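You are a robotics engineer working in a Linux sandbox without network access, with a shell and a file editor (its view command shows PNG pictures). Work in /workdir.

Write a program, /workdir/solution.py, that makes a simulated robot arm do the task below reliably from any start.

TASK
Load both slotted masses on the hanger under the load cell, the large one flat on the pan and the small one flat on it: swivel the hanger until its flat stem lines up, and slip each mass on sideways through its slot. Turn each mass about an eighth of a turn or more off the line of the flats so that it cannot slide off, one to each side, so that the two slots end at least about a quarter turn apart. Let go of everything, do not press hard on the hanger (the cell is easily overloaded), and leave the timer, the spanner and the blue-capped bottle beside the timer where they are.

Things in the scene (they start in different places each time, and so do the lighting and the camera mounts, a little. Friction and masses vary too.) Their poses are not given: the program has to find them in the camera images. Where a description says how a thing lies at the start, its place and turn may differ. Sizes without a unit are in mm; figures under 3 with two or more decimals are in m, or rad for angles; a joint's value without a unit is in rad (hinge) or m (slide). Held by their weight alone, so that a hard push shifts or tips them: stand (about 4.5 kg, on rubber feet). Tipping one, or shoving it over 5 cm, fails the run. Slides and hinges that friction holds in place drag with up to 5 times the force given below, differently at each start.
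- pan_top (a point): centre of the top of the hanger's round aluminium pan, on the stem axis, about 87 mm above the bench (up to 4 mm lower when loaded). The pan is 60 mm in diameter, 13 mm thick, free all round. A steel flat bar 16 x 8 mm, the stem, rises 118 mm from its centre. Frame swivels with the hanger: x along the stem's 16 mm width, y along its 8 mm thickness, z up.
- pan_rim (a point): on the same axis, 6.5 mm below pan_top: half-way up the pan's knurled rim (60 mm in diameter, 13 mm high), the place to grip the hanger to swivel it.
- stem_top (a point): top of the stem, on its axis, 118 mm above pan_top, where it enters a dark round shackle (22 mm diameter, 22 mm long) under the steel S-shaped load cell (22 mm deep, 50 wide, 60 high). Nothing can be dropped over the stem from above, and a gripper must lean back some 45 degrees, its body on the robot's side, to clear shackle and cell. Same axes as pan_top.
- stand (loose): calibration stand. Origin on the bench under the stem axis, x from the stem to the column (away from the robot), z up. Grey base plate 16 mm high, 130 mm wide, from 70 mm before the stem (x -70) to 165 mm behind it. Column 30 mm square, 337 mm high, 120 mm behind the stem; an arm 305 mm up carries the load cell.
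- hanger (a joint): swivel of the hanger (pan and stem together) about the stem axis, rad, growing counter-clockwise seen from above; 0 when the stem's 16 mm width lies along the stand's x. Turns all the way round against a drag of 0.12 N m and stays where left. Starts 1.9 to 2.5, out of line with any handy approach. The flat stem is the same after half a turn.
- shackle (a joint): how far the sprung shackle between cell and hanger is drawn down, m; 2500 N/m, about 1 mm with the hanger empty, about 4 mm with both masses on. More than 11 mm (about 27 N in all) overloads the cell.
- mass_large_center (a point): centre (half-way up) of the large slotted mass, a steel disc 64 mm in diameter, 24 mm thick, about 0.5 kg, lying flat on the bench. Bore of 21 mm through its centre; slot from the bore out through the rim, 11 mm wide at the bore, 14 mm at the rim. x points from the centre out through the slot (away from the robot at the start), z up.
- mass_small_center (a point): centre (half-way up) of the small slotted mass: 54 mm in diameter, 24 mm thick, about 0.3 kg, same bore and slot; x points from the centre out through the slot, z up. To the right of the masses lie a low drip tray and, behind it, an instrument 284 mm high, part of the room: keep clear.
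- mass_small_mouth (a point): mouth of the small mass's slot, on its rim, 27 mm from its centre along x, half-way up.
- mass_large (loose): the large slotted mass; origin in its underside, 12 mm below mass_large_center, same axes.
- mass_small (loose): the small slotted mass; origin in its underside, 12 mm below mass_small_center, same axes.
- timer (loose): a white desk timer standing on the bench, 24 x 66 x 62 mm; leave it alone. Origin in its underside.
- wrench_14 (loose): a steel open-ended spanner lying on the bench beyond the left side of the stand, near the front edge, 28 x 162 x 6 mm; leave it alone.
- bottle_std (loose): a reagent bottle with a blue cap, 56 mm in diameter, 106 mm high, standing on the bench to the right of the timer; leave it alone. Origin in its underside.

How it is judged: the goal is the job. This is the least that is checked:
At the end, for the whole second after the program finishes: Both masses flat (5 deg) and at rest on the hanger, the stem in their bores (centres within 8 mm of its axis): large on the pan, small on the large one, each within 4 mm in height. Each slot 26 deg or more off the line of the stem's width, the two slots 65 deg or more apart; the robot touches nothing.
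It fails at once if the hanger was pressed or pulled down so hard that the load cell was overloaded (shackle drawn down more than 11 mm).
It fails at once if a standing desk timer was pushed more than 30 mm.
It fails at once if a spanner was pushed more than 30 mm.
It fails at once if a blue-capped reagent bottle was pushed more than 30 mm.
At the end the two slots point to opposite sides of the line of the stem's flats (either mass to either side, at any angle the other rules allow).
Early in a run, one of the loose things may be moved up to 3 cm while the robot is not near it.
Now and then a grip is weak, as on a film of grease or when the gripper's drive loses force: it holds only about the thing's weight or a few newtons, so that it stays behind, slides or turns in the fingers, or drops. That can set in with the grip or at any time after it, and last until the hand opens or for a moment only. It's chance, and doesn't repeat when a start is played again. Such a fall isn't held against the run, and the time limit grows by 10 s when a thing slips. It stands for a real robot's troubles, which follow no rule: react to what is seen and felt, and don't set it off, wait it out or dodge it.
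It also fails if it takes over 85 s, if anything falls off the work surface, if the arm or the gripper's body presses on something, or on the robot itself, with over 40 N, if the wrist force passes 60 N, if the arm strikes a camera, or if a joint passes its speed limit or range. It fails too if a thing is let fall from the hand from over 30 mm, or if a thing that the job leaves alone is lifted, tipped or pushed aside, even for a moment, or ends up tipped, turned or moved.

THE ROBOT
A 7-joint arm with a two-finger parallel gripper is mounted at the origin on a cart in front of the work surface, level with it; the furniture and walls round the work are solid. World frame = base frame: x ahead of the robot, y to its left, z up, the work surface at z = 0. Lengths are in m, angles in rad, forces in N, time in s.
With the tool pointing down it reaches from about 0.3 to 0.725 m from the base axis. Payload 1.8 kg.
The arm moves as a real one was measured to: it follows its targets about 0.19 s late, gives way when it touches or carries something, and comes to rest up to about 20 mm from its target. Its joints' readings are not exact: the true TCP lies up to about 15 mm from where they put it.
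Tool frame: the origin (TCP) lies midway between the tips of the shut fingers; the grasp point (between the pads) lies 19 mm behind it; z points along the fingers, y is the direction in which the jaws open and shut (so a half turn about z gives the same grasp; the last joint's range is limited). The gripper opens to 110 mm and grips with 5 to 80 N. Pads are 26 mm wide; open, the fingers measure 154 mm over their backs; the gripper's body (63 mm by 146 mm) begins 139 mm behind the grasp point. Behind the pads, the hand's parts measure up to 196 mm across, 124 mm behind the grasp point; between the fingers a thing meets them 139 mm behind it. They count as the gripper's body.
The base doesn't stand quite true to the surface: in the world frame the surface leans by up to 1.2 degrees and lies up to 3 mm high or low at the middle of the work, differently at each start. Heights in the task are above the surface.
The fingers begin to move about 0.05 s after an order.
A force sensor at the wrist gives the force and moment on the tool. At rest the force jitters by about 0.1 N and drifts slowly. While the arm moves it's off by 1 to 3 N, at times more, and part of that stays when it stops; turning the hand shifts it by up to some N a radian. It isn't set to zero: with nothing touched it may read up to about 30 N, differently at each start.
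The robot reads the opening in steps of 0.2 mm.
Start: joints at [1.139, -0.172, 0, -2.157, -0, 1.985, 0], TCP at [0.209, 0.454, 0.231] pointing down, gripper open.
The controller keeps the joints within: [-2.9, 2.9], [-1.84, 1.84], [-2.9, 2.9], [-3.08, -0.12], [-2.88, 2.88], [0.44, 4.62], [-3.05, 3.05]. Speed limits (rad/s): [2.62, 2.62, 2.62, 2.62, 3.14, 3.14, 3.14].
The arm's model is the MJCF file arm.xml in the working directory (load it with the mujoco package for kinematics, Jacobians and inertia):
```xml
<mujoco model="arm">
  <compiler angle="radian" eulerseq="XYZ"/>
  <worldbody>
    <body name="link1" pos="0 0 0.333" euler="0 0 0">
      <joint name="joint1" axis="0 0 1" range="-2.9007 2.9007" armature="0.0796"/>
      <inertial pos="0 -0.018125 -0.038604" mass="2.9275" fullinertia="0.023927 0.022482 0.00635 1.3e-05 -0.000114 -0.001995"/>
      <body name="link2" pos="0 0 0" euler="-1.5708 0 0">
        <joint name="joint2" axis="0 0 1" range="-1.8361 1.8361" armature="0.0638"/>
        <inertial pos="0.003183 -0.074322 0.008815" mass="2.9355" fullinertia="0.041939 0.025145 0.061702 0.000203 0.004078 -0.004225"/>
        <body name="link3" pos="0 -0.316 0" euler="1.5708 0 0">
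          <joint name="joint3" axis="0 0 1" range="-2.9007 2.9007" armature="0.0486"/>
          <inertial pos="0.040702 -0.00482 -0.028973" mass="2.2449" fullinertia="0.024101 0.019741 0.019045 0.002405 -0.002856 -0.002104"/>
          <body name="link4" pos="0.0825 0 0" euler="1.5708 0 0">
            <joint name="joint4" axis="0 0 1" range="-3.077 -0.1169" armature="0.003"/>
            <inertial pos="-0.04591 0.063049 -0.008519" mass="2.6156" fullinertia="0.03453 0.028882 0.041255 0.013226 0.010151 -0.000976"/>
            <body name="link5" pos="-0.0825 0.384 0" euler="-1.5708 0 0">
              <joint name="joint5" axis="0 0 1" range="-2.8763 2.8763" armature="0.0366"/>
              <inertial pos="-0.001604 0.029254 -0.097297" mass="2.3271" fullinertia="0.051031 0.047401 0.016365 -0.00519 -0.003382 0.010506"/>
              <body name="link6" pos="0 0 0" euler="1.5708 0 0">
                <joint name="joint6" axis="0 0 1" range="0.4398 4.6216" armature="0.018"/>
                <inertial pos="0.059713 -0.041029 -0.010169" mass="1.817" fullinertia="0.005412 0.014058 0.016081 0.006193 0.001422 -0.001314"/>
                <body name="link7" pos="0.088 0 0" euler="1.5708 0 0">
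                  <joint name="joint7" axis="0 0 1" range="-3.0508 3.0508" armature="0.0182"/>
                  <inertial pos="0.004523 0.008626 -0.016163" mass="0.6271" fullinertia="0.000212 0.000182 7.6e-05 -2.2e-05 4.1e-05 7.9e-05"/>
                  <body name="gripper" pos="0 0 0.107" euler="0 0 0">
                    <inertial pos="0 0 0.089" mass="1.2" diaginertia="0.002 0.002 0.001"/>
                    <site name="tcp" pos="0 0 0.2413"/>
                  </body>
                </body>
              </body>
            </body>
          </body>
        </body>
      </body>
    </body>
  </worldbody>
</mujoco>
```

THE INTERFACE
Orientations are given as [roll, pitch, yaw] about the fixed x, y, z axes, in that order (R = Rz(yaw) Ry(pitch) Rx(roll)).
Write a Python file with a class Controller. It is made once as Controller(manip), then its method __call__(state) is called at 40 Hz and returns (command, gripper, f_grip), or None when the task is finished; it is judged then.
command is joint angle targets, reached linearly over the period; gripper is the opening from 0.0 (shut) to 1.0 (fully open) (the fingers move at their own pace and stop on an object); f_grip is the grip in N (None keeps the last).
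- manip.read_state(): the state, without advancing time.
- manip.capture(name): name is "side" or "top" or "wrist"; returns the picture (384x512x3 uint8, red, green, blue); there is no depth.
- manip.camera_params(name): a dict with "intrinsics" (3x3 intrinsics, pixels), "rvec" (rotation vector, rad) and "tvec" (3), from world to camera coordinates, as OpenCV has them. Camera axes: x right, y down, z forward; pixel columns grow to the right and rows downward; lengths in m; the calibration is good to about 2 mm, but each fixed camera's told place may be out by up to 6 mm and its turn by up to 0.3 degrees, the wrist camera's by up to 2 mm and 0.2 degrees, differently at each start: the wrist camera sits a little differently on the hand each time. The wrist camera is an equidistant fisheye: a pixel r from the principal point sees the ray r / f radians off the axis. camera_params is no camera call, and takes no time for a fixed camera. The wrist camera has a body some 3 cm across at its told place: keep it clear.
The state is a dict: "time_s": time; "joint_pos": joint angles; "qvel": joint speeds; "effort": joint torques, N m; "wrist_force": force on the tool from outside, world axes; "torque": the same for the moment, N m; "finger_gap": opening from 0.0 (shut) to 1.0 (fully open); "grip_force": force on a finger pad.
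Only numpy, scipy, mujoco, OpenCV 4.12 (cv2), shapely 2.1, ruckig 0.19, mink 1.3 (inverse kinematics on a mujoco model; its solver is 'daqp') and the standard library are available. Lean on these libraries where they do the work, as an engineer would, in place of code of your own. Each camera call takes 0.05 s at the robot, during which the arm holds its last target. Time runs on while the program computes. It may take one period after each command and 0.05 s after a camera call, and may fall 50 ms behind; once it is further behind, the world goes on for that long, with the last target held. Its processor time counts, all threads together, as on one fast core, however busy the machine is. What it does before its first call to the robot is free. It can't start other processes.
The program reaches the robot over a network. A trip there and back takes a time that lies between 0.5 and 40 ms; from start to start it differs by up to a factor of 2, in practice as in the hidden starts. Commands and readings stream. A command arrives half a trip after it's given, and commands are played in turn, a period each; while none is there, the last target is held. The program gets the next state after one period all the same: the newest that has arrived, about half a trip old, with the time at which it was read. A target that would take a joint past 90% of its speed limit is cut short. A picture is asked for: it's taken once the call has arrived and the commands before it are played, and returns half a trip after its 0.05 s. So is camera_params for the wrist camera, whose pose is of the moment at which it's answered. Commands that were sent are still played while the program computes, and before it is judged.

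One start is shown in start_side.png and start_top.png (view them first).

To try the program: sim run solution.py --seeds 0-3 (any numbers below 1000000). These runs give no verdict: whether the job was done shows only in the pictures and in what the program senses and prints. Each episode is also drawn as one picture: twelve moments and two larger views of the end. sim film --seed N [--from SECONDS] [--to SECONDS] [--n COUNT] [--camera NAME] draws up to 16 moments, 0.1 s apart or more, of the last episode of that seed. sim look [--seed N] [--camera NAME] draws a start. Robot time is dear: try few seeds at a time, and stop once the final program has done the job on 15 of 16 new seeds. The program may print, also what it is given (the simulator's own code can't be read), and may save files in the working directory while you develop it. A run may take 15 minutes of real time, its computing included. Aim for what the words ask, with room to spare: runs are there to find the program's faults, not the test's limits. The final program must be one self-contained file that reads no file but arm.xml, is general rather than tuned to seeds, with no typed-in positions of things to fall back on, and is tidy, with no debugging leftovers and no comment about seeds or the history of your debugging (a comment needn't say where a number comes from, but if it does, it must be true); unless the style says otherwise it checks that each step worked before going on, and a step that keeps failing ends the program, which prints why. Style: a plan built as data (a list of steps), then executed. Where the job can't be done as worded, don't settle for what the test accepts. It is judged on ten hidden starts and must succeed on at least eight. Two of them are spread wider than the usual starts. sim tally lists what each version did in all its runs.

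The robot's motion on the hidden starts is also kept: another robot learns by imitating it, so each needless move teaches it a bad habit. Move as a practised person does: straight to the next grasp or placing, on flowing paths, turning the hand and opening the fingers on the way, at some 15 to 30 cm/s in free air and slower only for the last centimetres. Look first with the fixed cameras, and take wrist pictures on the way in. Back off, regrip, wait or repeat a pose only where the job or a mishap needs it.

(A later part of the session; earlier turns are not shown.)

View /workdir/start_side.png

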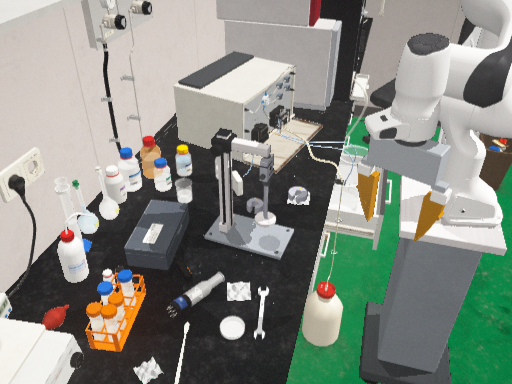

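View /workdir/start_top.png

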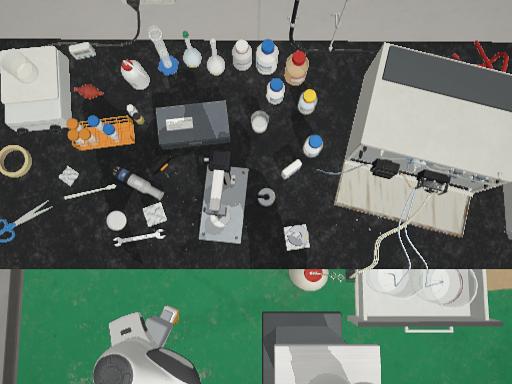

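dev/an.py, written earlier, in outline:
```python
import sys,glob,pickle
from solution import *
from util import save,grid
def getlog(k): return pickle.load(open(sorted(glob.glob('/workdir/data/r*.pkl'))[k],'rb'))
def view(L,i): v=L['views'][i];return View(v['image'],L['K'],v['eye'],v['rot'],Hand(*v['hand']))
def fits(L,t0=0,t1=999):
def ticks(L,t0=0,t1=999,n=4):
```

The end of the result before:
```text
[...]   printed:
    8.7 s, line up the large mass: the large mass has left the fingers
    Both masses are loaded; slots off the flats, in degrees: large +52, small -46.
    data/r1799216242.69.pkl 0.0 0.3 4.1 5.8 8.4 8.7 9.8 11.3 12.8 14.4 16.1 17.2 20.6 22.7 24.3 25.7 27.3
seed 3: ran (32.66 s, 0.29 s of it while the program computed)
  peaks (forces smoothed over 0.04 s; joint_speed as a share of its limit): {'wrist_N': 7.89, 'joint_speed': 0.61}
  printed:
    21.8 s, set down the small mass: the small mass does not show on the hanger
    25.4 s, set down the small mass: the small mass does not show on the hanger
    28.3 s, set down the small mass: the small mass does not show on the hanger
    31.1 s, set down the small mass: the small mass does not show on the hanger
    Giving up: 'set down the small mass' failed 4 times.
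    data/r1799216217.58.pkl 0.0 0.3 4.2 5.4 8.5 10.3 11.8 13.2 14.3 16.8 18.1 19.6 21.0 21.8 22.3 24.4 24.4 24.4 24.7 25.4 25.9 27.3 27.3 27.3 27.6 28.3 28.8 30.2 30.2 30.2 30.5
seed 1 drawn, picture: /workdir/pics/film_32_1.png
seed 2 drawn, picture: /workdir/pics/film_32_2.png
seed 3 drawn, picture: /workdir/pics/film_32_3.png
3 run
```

```bash
cd /workdir/dev; python -c "
from an import *
L=getlog(-2);ticks(L,12.2,15.6,2);fits(L,11.5,28)
L=getlog(-1);ticks(L,8.2,10,2)
L=getlog(-3);fits(L,17,26);pics(L,[i for i,v in enumerate(L['views']) if 20.5<v['t']<24.5][:6],n=3,k=3)"
```

View /tmp/z0.png

View /workdir/pics/film_32_2.png

```text
12.23 slip on th [503.7 362.  110.9  53. ] err [ 0.4  1.1 -0.1  0.1] F [ 1.6 -2.5  0. ] gap 60.1 gf 60
12.28 slip on th [504.2 362.8 111.   53. ] err [ 0.4  0.9 -0.   0. ] F [ 1.7 -2.7 -0.2] gap 60.1 gf 60
12.33 slip on th [504.8 363.4 111.   52.9] err [ 0.3  0.2 -0.2  0. ] F [ 1.9 -3.1 -0.1] gap 60.1 gf 60
12.47 twist the  [504.8 363.3 111.   52.9] err [ 0.3  0.  -0.2  0. ] F [ 1.4 -3.3  0. ] gap 60.1 gf 60
12.52 twist the  [504.9 363.3 111.   52.9] err [ 0.3 -0.  -0.2 -0. ] F [ 1.2 -3.3  0.8] gap 58.0 gf 48
12.57 twist the  [505.  363.1 111.   52.9] err [ 0.4 -0.1 -0.2 -0.2] F [ 1.1 -3.4 -0. ] gap 56.6 gf 61
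12.62 RECOVER tw [504.5 362.7 110.2  53.3] err [-0.2 -0.5 -0.9 -0.2] F [ 1.3 -2.9  0.1] gap 54.7 gf 60
12.67 RECOVER tw [504.2 362.8 109.9  54. ] err [-0.5 -0.4 -1.2  0.3] F [ 1.2 -2.9  0.4] gap 54.5 gf 60
12.72 RECOVER tw [503.9 363.1 109.7  55.1] err [-0.8 -0.2 -1.4  1.2] F [ 0.7 -3.2  0.7] gap 54.5 gf 60
12.77 RECOVER tw [503.8 363.3 109.8  56.3] err [-0.9  0.  -1.3 -1. ] F [ 1.1 -3.8  0.6] gap 54.5 gf 60
12.82 RECOVER tw [504.1 363.4 110.1  57.1] err [-0.5  0.1 -1.  -0.2] F [ 1.9 -3.6  0.1] gap 54.5 gf 60
12.87 RECOVER tw [504.6 363.2 110.5  57.3] err [-0.1 -0.1 -0.6  0. ] F [ 2.8 -3.4 -0. ] gap 54.5 gf 60
12.92 RECOVER tw [504.9 362.9 110.8  57.3] err [ 0.2 -0.4 -0.3  0. ] F [ 2.  -3.3  0.1] gap 54.5 gf 60
12.97 RECOVER tw [504.9 362.9 110.8  57.3] err [ 0.2 -0.4 -0.3  0. ] F [0. 0. 0.] gap 54.5 gf 60
13.02 RECOVER tw [504.9 362.9 110.8  57.3] err [ 0.2 -0.4 -0.3  0. ] F [-0.2 -0.  -0.1] gap 54.5 gf 60
13.07 RECOVER tw [504.9 362.9 110.8  57.3] err [ 0.2 -0.4 -0.3  0. ] F [-0.1 -0.  -0.1] gap 57.8 gf 15
13.12 RECOVER tw [504.8 362.9 110.7  57.3] err [ 0.2 -0.4 -0.4  0. ] F [0.2 0.5 3.7] gap 70.9 gf 0
13.17 RECOVER tw [504.7 363.1 110.7  57.3] err [ 0.  -0.2 -0.4  0. ] F [-0.   0.4  4.7] gap 78.0 gf 0
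13.29 pick the l [504.6 363.2 110.7  57.3] err [-0.1 -0.1 -0.4  0.1] F [0.1 0.4 4.7] gap 81.7 gf 0
13.34 pick the l [504.5 363.4 110.7  57.3] err [-0.1  0.1 -0.3  0.1] F [0.1 0.3 4.7] gap 81.9 gf 0
13.39 pick the l [504.7 363.3 110.9  57.1] err [0.2 0.  0.  0.4] F [0.7 0.2 4.6] gap 82.1 gf 0
13.44 pick the l [505.6 362.9 111.   56.1] err [ 1.1 -0.4  0.6  0.2] F [ 0.4 -1.   4.8] gap 82.1 gf 0
13.49 pick the l [505.8 362.5 110.3  54.4] err [ 1.4 -0.8  0.7 -0.1] F [-0.1 -1.3  5.1] gap 82.1 gf 0
13.54 pick the l [505.5 362.4 109.1  52.4] err [ 1.3 -0.8  0.4 -0.3] F [-0.  -0.9  5. ] gap 82.1 gf 0
13.59 pick the l [504.9 362.6 107.5  50.1] err [ 0.8 -0.6  0.  -0.5] F [-0.4 -1.1  4.8] gap 82.1 gf 0
13.64 pick the l [504.1 363.  105.9  47.8] err [ 0.3 -0.2 -0.4 -0.6] F [-0.1 -0.2  4.4] gap 82.1 gf 0
13.69 pick the l [503.  363.3 104.3  45.7] err [-0.6  0.1 -0.9 -0.6] F [ 0.  -0.2  4. ] gap 82.1 gf 0
13.74 pick the l [502.2 363.6 103.   43.9] err [-1.2  0.4 -1.2 -0.6] F [-0.5  0.   4.5] gap 82.1 gf 0
13.79 pick the l [502.  364.  102.   41.7] err [-1.2  0.9 -0.9 -0.3] F [-0.6  0.3  4.4] gap 82.1 gf 0
13.92 pick the l [502.3 363.8 102.3  41.5] err [-0.8  0.7 -0.4 -0.2] F [-0.6  0.4  4.7] gap 82.1 gf 0
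13.97 pick the l [503.  363.2 102.7  41.4] err [-0.2  0.1  0.1 -0.3] F [-0.6  0.6  4.7] gap 82.1 gf 0
14.02 pick the l [503.6 362.7 102.8  41.2] err [ 0.4 -0.7  0.6 -0.5] F [-0.2 -0.3  5. ] gap 82.1 gf 0
14.07 pick the l [504.1 362.4 102.3  41.2] err [ 0.8 -1.2  0.8 -0.5] F [-0.2 -0.3  5.2] gap 82.1 gf 0
14.12 pick the l [504.4 362.5 101.5  41.3] err [ 1.1 -1.5  0.8 -0.4] F [ 0.  -0.2  4.9] gap 82.1 gf 0
14.17 pick the l [504.5 362.7 100.7  41.4] err [ 1.2 -1.6  0.6 -0.3] F [0.1 0.  5.2] gap 82.1 gf 0
14.22 pick the l [504.4 363.  100.1  41.5] err [ 1.1 -1.4  0.4 -0.3] F [ 0.1 -0.1  5. ] gap 82.1 gf 0
14.27 pick the l [504.2 363.2  99.8  41.5] err [ 0.8 -1.2  0.1 -0.2] F [0. 0. 0.] gap 82.1 gf 0
14.32 pick the l [503.9 363.4  99.6  41.6] err [ 0.6 -1.  -0.1 -0.1] F [-0.2  0.2 -0.1] gap 82.1 gf 0
14.37 pick the l [503.8 363.5  99.5  41.6] err [ 0.5 -0.9 -0.2 -0.1] F [-0.3  0.2 -0.2] gap 78.9 gf 0
14.42 pick the l [503.8 363.5  99.5  41.6] err [ 0.5 -0.9 -0.2 -0.1] F [-0.2  0.1 -0.3] gap 65.2 gf 0
14.47 pick the l [503.8 363.4  99.5  41.6] err [ 0.5 -1.  -0.2 -0.1] F [ 0.2  0.3 -0.6] gap 57.8 gf 60
14.52 pick the l [503.8 363.4  99.5  41.6] err [ 0.5 -1.  -0.2 -0.1] F [ 0.1 -0.1 -0.2] gap 57.7 gf 60
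14.57 pick the l [503.8 363.4  99.5  41.6] err [-0.  0.  0. -0.] F [ 0.1 -0.1 -0.3] gap 57.7 gf 60
14.69 pick the l [504.3 362.5  99.4  41.5] err [ 0.5 -0.9 -0.1 -0.1] F [-0.9  1.7  0. ] gap 57.7 gf 60
14.74 pick the l [505.6 360.4  99.2  41.3] err [ 1.7 -3.1 -0.6 -0.3] F [-1.4  1.7  0.8] gap 57.7 gf 60
14.79 pick the l [506.2 360.2 100.1  41.2] err [ 2.4 -3.3 -0.9 -0.4] F [-1.1  1.7 -2.8] gap 57.7 gf 60
14.84 pick the l [505.7 362.1 102.9  41.5] err [ 1.8 -1.4 -0.4 -0.1] F [-0.6  0.8 -4.7] gap 57.7 gf 60
14.89 pick the l [505.1 363.2 105.8  41.6] err [ 1.3 -0.2  0.1  0.1] F [-0.6 -0.6 -4.3] gap 57.7 gf 60
14.94 pick the l [504.3 363.6 107.7  41.7] err [0.5 0.2 0.2 0.1] F [-0.9 -0.7 -4.5] gap 57.7 gf 60
14.99 pick the l [503.6 364.  108.7  41.7] err [-0.3  0.6  0.3  0.1] F [-0.5 -0.6 -4.1] gap 57.7 gf 60
15.04 slip on th [503.2 364.  108.8  41.7] err [-0.6  0.6  0.4  0.1] F [0. 0. 0.] gap 57.7 gf 60
15.09 slip on th [503.2 363.8 108.9  41.7] err [-0.6  0.3  0.4  0.1] F [-0.1  0.1 -0.3] gap 57.7 gf 60
15.14 slip on th [503.3 363.7 109.   41.7] err [-0.5  0.2  0.5  0.1] F [ 0.1  0.4 -0.2] gap 57.7 gf 60
15.19 slip on th [503.3 363.7 109.   41.7] err [-0.5  0.3  0.5  0.1] F [-0.1  0.5 -0.5] gap 57.7 gf 60
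15.24 slip on th [503.3 363.7 109.   41.6] err [-0.5  0.3  0.5  0.1] F [ 0.   0.5 -0.5] gap 57.7 gf 60
15.29 slip on th [503.3 363.7 109.   41.5] err [-0.5  0.5  0.5  0.1] F [ 0.1  0.8 -0.6] gap 57.7 gf 60
15.34 slip on th [503.3 363.4 109.1  41.2] err [-0.5  0.4  0.4  0.1] F [ 0.2  0.7 -0.8] gap 57.7 gf 60
15.39 slip on th [503.1 363.  109.1  40.8] err [-0.5  0.2  0.3  0.1] F [ 0.5  0.5 -0.3] gap 57.7 gf 60
15.53 twist the  [502.5 362.1 109.1  39.6] err [-0.9  0.1 -0.1  0.1] F [ 0.   0.9 -0.1] gap 57.7 gf 60
15.57 twist the  [502.3 361.9 109.1  39.2] err [-1.1  0.1 -0.2 -0. ] F [-0.3  1.  -0.4] gap 57.7 gf 60
11 11.65 slip on the  large [486.2 329.   97.6] [67.9  0.4  1.2]  bore:0.8 rim:0.9 slot:0.8 dot:1.0 inhand [-16.9  -1.5   5.8]
11 11.65 slip on the  stand [500.5 361.    2.3] [ 9.7 -0.7  0.8 68.8]  cell:0.9 cell f:1.0 pan:1.0 plate:1.0 stem:1.0 rel [36.6 -2. ] tw -0.9
12 12.03 slip on the  large [497.3 352.5  97. ] [68.9  0.   1.2]  bore:0.8 rim:0.9 dot:1.0 inhand [-17.   -1.6   5.8]
12 12.03 slip on the  stand [501.1 361.3   2.5] [ 9.8 -0.7  0.7 68.7]  cell:0.9 cell f:1.0 plate:1.0 stem:0.9 rel [11.1 -1. ] tw 0.2
13 12.42 slip on the  large [503.  363.9  97.4] [68.7  0.2  1.4]  bore:0.8 rim:0.9 dot:1.0 inhand [-17.   -1.7   5.8]
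13 12.42 slip on the  stand [501.4 361.1   2.4] [ 9.8 -0.8  0.7 69.3]  cell:0.9 cell f:1.0 plate:1.0 stem:0.8 rel [-1.6 -0.1] tw -0.6
14 13.24 RECOVER twis stand [501.  360.6   2.3] [ 9.8 -0.8  0.7 69.3]  cell:0.9 cell f:1.0 pan:1.0 plate:1.0 stem:0.8 
14 13.24 RECOVER twis large [503.2 363.1  87.7] [72.7  0.1  0.3] S bore:0.7 rim:1.0 slot:1.0 dot:1.0 
15 13.87 pick the lar large [503.3 364.4  87.7] [71.8  0.3  0.5]  bore:0.5 rim:1.0 slot:0.9 dot:1.0 
16 14.64 pick the lar large [503.  365.   87.4] [71.9  0.4  0.5]  bore:0.4 rim:0.9 slot:0.9 dot:1.0 
17 15.50 slip on the  large [502.1 364.1  97. ] [70.6  0.8  0.7]  bore:0.6 rim:1.0 slot:0.8 dot:1.0 inhand [-15.1  -1.6   5.4]
17 15.50 slip on the  stand [501.3 362.1   3.6] [ 9.6 -0.6  0.6 69.3]  cell:0.9 cell f:1.0 pan:1.0 plate:1.0 stem:0.9 rel [-0.8 -0.5] tw 1.3
18 16.83 twist the la large [501.2 362.8  96.5] [119.1  -0.3   0.8]  bore:1.0 rim:1.0 dot:1.0 inhand [-15.   -1.5   5.3]
18 16.83 twist the la stand [501.5 359.8   2. ] [ 9.3 -0.9  0.7 72.5]  cell:0.8 cell f:0.0 plate:1.0 stem:0.9 rel [-2.1 -0.6] tw 46.6
19 17.69 set down the large [502.7 362.2  85.7] [120.3   0.2   0.9]  bore:0.8 rim:0.9 dot:1.0 
19 17.69 set down the stand [501.6 359.2   0.6] [ 9.8 -1.   0.6 73. ]  cell:0.9 cell f:1.0 plate:1.0 stem:0.9 rel [-1.2  0.8] tw 47.4
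20 19.69 pick the sma small [481.6 -23.3  -0.5] [61.7 -0.1  0.2] S bore:1.0 rim:0.9 slot:1.0 dot:1.0 
21 20.19 pick the sma small [481.7 -24.2  -0.1] [62.1 -0.1  0.4]  bore:1.0 rim:0.9 slot:1.0 dot:1.0 
22 20.44 pick the sma small [482.1 -23.3   0.6] [62.2 -0.4  0.4]  bore:1.0 rim:0.9 slot:0.9 dot:1.0 
23 21.12 pick the sma small [481.2 -22.8   0.5] [62.4 -0.4  0.5]  bore:1.0 rim:1.0 slot:1.0 dot:1.0 
24 23.07 line up the  small [483.3 298.8 117.1] [73.  -0.7  0.7]  bore:1.0 rim:0.8 slot:0.8 dot:1.0 inhand [-16.4  -1.3   5.7]
24 23.07 line up the  stand [501.1 359.   -0.3] [ 9.7 -0.9  0.8 72.8]  cell:0.9 cell f:1.0 plate:1.0 stem:0.8 rel [65.1 -0.4] tw 0.3
25 23.46 slip on the  small [486.1 310.4 116.5] [72.9 -0.8  0.7]  bore:1.0 rim:0.8 slot:0.6 dot:1.0 inhand [-16.5  -1.4   5.7]
25 23.46 slip on the  stand [501.2 359.3  -0.3] [ 9.8 -1.   0.7 72.6]  cell:0.9 cell f:1.0 plate:1.0 stem:0.9 rel [53.5 -0.9] tw 0.3
26 23.84 slip on the  small [493.1 333.9 116.4] [72.7 -1.   0.8]  bore:0.9 rim:0.9 slot:1.0 dot:1.0 inhand [-16.4  -1.4   5.7]
26 23.84 slip on the  stand [501.5 359.2   0.3] [ 9.8 -1.   0.7 72.4]  cell:1.0 cell f:1.0 plate:1.0 stem:0.9 rel [29.  -1.2] tw 0.2
27 24.22 slip on the  small [500.8 355.2 116.6] [72.4 -1.   0.8]  bore:1.0 rim:1.0 slot:0.9 dot:1.0 inhand [-16.5  -1.4   5.7]
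27 24.22 slip on the  stand [502.1 360.3  -0.6] [ 9.4 -0.8  0.6 72.5]  cell:0.6 cell f:1.0 plate:0.8 stem:0.8 rel [ 7.3 -0.3] tw -0.1
28 24.62 slip on the  small [503.8 362.1 115.1] [72.4 -1.   0.9]  bore:1.0 rim:1.0 slot:0.8 dot:1.0 inhand [-16.4  -1.4   5.8]
28 24.62 slip on the  stand [501.7 359.4   1.1] [ 9.7 -0.9  0.6 72.6]  cell:0.9 cell f:1.0 plate:0.9 stem:0.9 rel [-1.2  0.5] tw -0.2
29 25.99 twist the sm small [502.9 363.2 119.3] [22.9  0.6  1.1]  bore:0.4 rim:0.9 dot:1.0 inhand [-16.5  -1.6   5.8]
29 25.99 twist the sm stand [503.1 361.3   3. ] [10.5 -0.6  0.2 73.9]  cell:0.5 cell f:0.1 plate:0.6 stem:0.6 rel [ 0.2 -0.9] tw -51.0
29 25.99 twist the sm stand [512.6 364.9  -6.1] [ 9.5 -1.   1.4 72.9] S cell:0.5 cell f:0.8 plate:0.8 stem:0.1 rel [13.3 -1.3] tw -50.1
30 26.70 set down the small [505.1 363.8 112.4] [22.6  0.3  1. ]  bore:0.5 rim:0.9 dot:1.0 
30 26.70 set down the stand [501.9 362.6   4.8] [10.   0.3  0.4 75.5]  cell:0.5 cell f:0.2 plate:0.8 stem:0.6 rel [-3.  -0.6] tw -53.0
 8.21 pick the l [649.2 156.5   8.7  42.4] err [ 0.4  0.1 -0.8  0. ] F [-0.8  0.2  1.3] gap 60.3 gf 60
 8.26 pick the l [649.2 156.5   8.7  42.4] err [ 0.5  0.1 -0.8  0. ] F [ 0.1 -0.1  0.9] gap 60.3 gf 60
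 8.31 pick the l [649.2 156.5   8.7  42.4] err [-0.  0. -0.  0.] F [ 0.1 -0.2  0.9] gap 60.3 gf 60
 8.43 line up th [649.3 156.4   8.3  42.5] err [ 0.1 -0.  -0.4  0. ] F [-1.1 -0.3  3.4] gap 59.4 gf 37
 8.47 line up th [649.7 156.4   7.3  42.5] err [ 0.5 -0.  -1.6  0.1] F [-0.4 -0.4  3. ] gap 59.8 gf 34
 8.53 line up th [650.3 156.5   7.8  42.5] err [ 1.1  0.  -2.9  0.1] F [ 0.1 -0.1 -2. ] gap 59.8 gf 34
 8.57 line up th [651.2 156.3  11.8  42.6] err [ 1.9 -0.1 -3.1  0.2] F [ 0.1 -0.3 -6.1] gap 59.4 gf 34
 8.62 line up th [652.2 156.2  20.2  42.7] err [ 3.  -0.3 -1.5  0.2] F [ 0.2 -0.3 -7. ] gap 57.8 gf 34
 8.68 RECOVER li [653.4 156.6  32.3  42.7] err [4.2 0.1 4.1 0.3] F [ 0.2 -0.3 -3.9] gap 35.9 gf 0
 8.72 RECOVER li [655.7 157.5  47.7  42.6] err [ 6.5  1.  15.6  0.2] F [ 2.1 -0.6 -3.4] gap 12.5 gf 0
 8.78 RECOVER li [658.  158.6  63.7  42.5] err [ 8.8  2.1 30.7  0.1] F [ 1.3 -0.7  0.6] gap 4.4 gf 0
 8.82 RECOVER li [659.8 159.7  75.5  42.4] err [11.   2.7 10.3 -0.1] F [ 0.6 -0.8  3.7] gap 1.6 gf 0
 8.88 RECOVER li [660.3 160.5  81.1  42.3] err [11.4  3.6 15.9 -0.2] F [ 0.4 -0.3  4. ] gap 0.5 gf 0
 8.93 RECOVER li [659.3 160.5  81.1  42.3] err [10.4  3.5 15.9 -0.2] F [0.8 0.3 1.7] gap 0.5 gf 0
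 8.97 RECOVER li [657.  159.8  79.2  42.2] err [ 8.2  2.9 14.  -0.2] F [ 0.2 -0.   0.5] gap 0.5 gf 0
 9.03 RECOVER li [654.8 158.8  77.1  42.1] err [ 6.   1.8 11.9 -0.3] F [-0.1 -0.4 -0.3] gap 0.5 gf 0
 9.07 RECOVER li [653.  157.6  75.2  42. ] err [ 4.1  0.6 10.  -0.4] F [ 0.1 -0.9 -0.2] gap 1.0 gf 0
 9.12 RECOVER li [651.1 157.1  73.   42. ] err [ 2.2  0.1  7.9 -0.4] F [ 1.  -1.1  0.5] gap 12.0 gf 0
 9.18 RECOVER li [648.5 157.   69.7  42.1] err [-0.3  0.   4.5 -0.3] F [ 1.2 -0.8 -0.3] gap 29.4 gf 0
 9.22 RECOVER li [646.  157.1  65.8  42.2] err [-2.8  0.1  0.6 -0.2] F [ 1.2 -0.3 -1.8] gap 49.1 gf 0
 9.28 RECOVER li [644.5 157.1  62.5  42.3] err [-4.3  0.1 -2.7 -0.1] F [ 1.  -0.2 -1.3] gap 68.5 gf 0
 9.32 RECOVER li [642.9 157.   58.1  42.4] err [-6.   0.1 -7.   0. ] F [ 1.1 -0.1 -0.9] gap 77.3 gf 0
 9.44 RECOVER li [643.2 156.7  57.8  42.5] err [-5.7 -0.3 -7.4  0. ] F [ 0.8 -0.2 -0.3] gap 81.5 gf 0
 9.49 RECOVER li [643.6 156.6  57.9  42.5] err [-5.2 -0.4 -7.6  0.1] F [ 0.8 -0.3 -0.5] gap 81.9 gf 0
 9.54 RECOVER li [644.  156.4  58.9  42.6] err [-4.9 -0.6 -8.1  0.1] F [ 0.4 -0.3 -2.3] gap 81.9 gf 0
 9.59 RECOVER li [644.5 155.5  62.2  42.6] err [-4.3 -1.5 -7.8  0.2] F [ 0.8 -0.9 -2.1] gap 82.1 gf 0
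 9.64 RECOVER li [645.4 154.6  66.9  42.6] err [-3.4 -2.4 -6.7  0.1] F [ 1.1 -1.4 -1.1] gap 82.1 gf 0
 9.69 RECOVER li [647.3 154.1  75.4  42.4] err [-1.6 -2.8 -4.6 -0. ] F [ 1.4 -0.9  0.1] gap 82.1 gf 0
 9.81 pick the l [647.5 154.5  76.2  42.4] err [-1.3 -2.5 -3.8 -0. ] F [ 0.8 -0.6  0. ] gap 82.1 gf 0
 9.86 pick the l [647.4 154.8  76.2  42.5] err [-1.3 -1.9 -3.7  0. ] F [ 0.8 -0.2 -0.4] gap 82.1 gf 0
 9.91 pick the l [642.6 148.1  75.1  42.8] err [-1.3 -1.4 -4.  -0.1] F [ 1.7  1.7 -0.1] gap 82.1 gf 0
19 18.07 line up the  small [547.8 290.1 110.7] [97. -0. -1.]  bore:0.9 rim:0.8 slot:1.0 dot:1.0 inhand [-16.4   0.2   5.2]
19 18.07 line up the  stand [536.1 356.5  -3.6] [ 1.2 -0.4 -1.4 97.5]  cell:0.8 cell f:0.8 plate:1.0 stem:0.7 rel [68.4  6. ] tw -0.5
20 18.47 slip on the  small [541.  302.3 112.8] [98.  -0.1 -1.1]  bore:1.0 rim:0.8 slot:0.6 dot:1.0 inhand [-16.5   0.2   5.3]
20 18.47 slip on the  stand [535.6 356.7  -3.2] [ 1.4 -0.5 -1.3 97.4]  cell:0.9 cell f:0.9 plate:1.0 stem:0.6 rel [55.9  0.4] tw 0.6
21 18.86 slip on the  small [535.6 328.8 113.1] [97.1  0.  -0.9]  bore:0.8 rim:0.6 slot:0.7 dot:1.0 inhand [-16.5   0.3   5.3]
21 18.86 slip on the  stand [535.8 356.8  -3.1] [ 1.5 -0.6 -1.4 97.3]  cell:0.9 cell f:0.7 plate:1.0 stem:0.7 rel [29.3 -1. ] tw -0.2
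22 19.25 slip on the  small [533.2 352.5 113.8] [97.4  0.3 -0.9]  bore:0.6 rim:0.8 slot:0.6 dot:1.0 inhand [-16.4   0.3   5.2]
22 19.25 slip on the  stand [535.8 356.9  -2.9] [ 1.6 -0.6 -1.4 97.6]  cell:0.8 cell f:1.0 plate:1.0 stem:0.4 rel [ 5.6 -0.5] tw -0.3
23 19.64 slip on the  small [533.  359.4 114.2] [97.7  0.4 -1.1]  bore:0.6 rim:0.6 slot:1.0 dot:1.0 inhand [-16.3   0.3   5.2]
23 19.64 slip on the  stand [535.8 356.8  -2.5] [ 1.7 -0.7 -1.4 97.6]  cell:0.8 cell f:1.0 plate:0.9 stem:0.2 rel [-1.2  0.2] tw 0.0
23 19.64 slip on the  stand [535.9 356.8  -2.5] [ 1.7 -0.7 -1.5 97.7] S cell:0.8 cell f:1.0 plate:0.9 stem:0.2 rel [-1.3  0.2] tw -0.0
24 21.01 twist the sm small [532.5 360.6 115.2] [48.4  0.2 -0.7]  bore:0.6 rim:0.9 dot:1.0 inhand [-16.4   0.3   5.2]
24 21.01 twist the sm stand [535.9 359.2   1. ] [ 1.5 -0.3 -1.5 97.1]  cell:0.9 cell f:0.9 plate:0.7 stem:0.1 rel [-0.4 -0.8] tw -48.7
24 21.01 twist the sm stand [535.5 359.9   4.7] [ 1.2 -0.8 -0.4 97.6] S cell:0.6 cell f:0.9 plate:0.8 stem:0.1 rel [ 2.2 -1.2] tw -49.3
25 21.80 set down the small [534.3 360.9 109.3] [48.   0.2 -1.2]  bore:0.5 rim:0.8 dot:1.0 
25 21.80 set down the stand [535.7 359.6   0.1] [ 1.5  0.2 -1.8 98.2]  cell:0.6 cell f:0.2 plate:0.8 stem:0.2 rel [-2.6  0.3] tw -50.2
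25 21.80 set down the stand [535.7 358.6   3. ] [ 1.9 -0.3 -0.6 97.7] S cell:0.0 cell f:0.9 plate:0.9 stem:0.1 rel [-1.  -1.4] tw -49.7
26 22.27 RECOVER set  stand [535.8 359.5   0.4] [ 1.5  0.2 -1.8 97.6]  cell:0.6 cell f:0.3 plate:0.8 stem:0.2 
26 22.27 RECOVER set  stand [535.7 358.4   4.1] [ 1.8 -1.3 -0.3 97.6] S cell:0.6 cell f:0.9 plate:0.9 stem:0.1 
26 22.27 RECOVER set  small [533.8 360.6 109.6] [47.5  0.2 -0.3] S bore:0.5 rim:0.8 dot:1.0 
27 23.26 pick the sma small [534.  359.4 106.8] [46.6  0.2 -0.5]  bore:0.5 rim:0.7 dot:1.0 
28 24.02 pick the sma small [534.4 359.3 106.6] [47.1  0.2 -0.6]  bore:0.5 rim:0.8 slot:0.4 dot:1.0 
29 24.72 twist the sm small [533.3 359.2 114.6] [47.2  0.6 -0.7]  bore:0.7 rim:0.7 dot:1.0 inhand [-13.7   0.1   5.2]
29 24.72 twist the sm stand [535.6 358.4  -1.7] [ 1.  -0.3 -1.4 96.5]  cell:0.9 cell f:0.8 plate:0.9 stem:0.2 rel [-0.6  0.3] tw -49.3
29 24.72 twist the sm stand [535.6 358.4  -1.7] [ 1.1 -0.3 -1.4 96.2] S cell:0.8 cell f:0.8 plate:0.8 stem:0.2 rel [-0.6  0.3] tw -49.0
30 25.41 set down the small [534.7 359.1 106.7] [47.6  0.2 -0.7]  bore:0.6 rim:0.7 slot:0.4 dot:1.0 
30 25.41 set down the stand [535.2 358.2  -1.7] [ 1.2 -0.3 -1.4 96.6]  cell:0.6 cell f:1.0 plate:0.9 stem:0.2 rel [-1.6  1.4] tw -49.0
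30 25.41 set down the stand [535.2 358.2  -1.5] [ 1.2 -0.3 -1.4 96.2] S cell:0.5 cell f:1.0 plate:0.9 stem:0.2 rel [-1.6  1.3] tw -48.6
31 25.88 RECOVER set  stand [535.3 358.2  -1.6] [ 1.2 -0.3 -1.4 97. ]  cell:0.8 cell f:0.8 plate:0.9 stem:0.2 
31 25.88 RECOVER set  stand [535.3 358.3  -1.4] [ 1.1 -0.3 -1.4 96.6] S cell:0.8 cell f:0.8 plate:0.9 stem:0.2 
31 25.88 RECOVER set  small [534.4 358.9 106.9] [47.6 -0.  -0.2] S bore:0.6 rim:0.7 slot:0.4 dot:1.0
```

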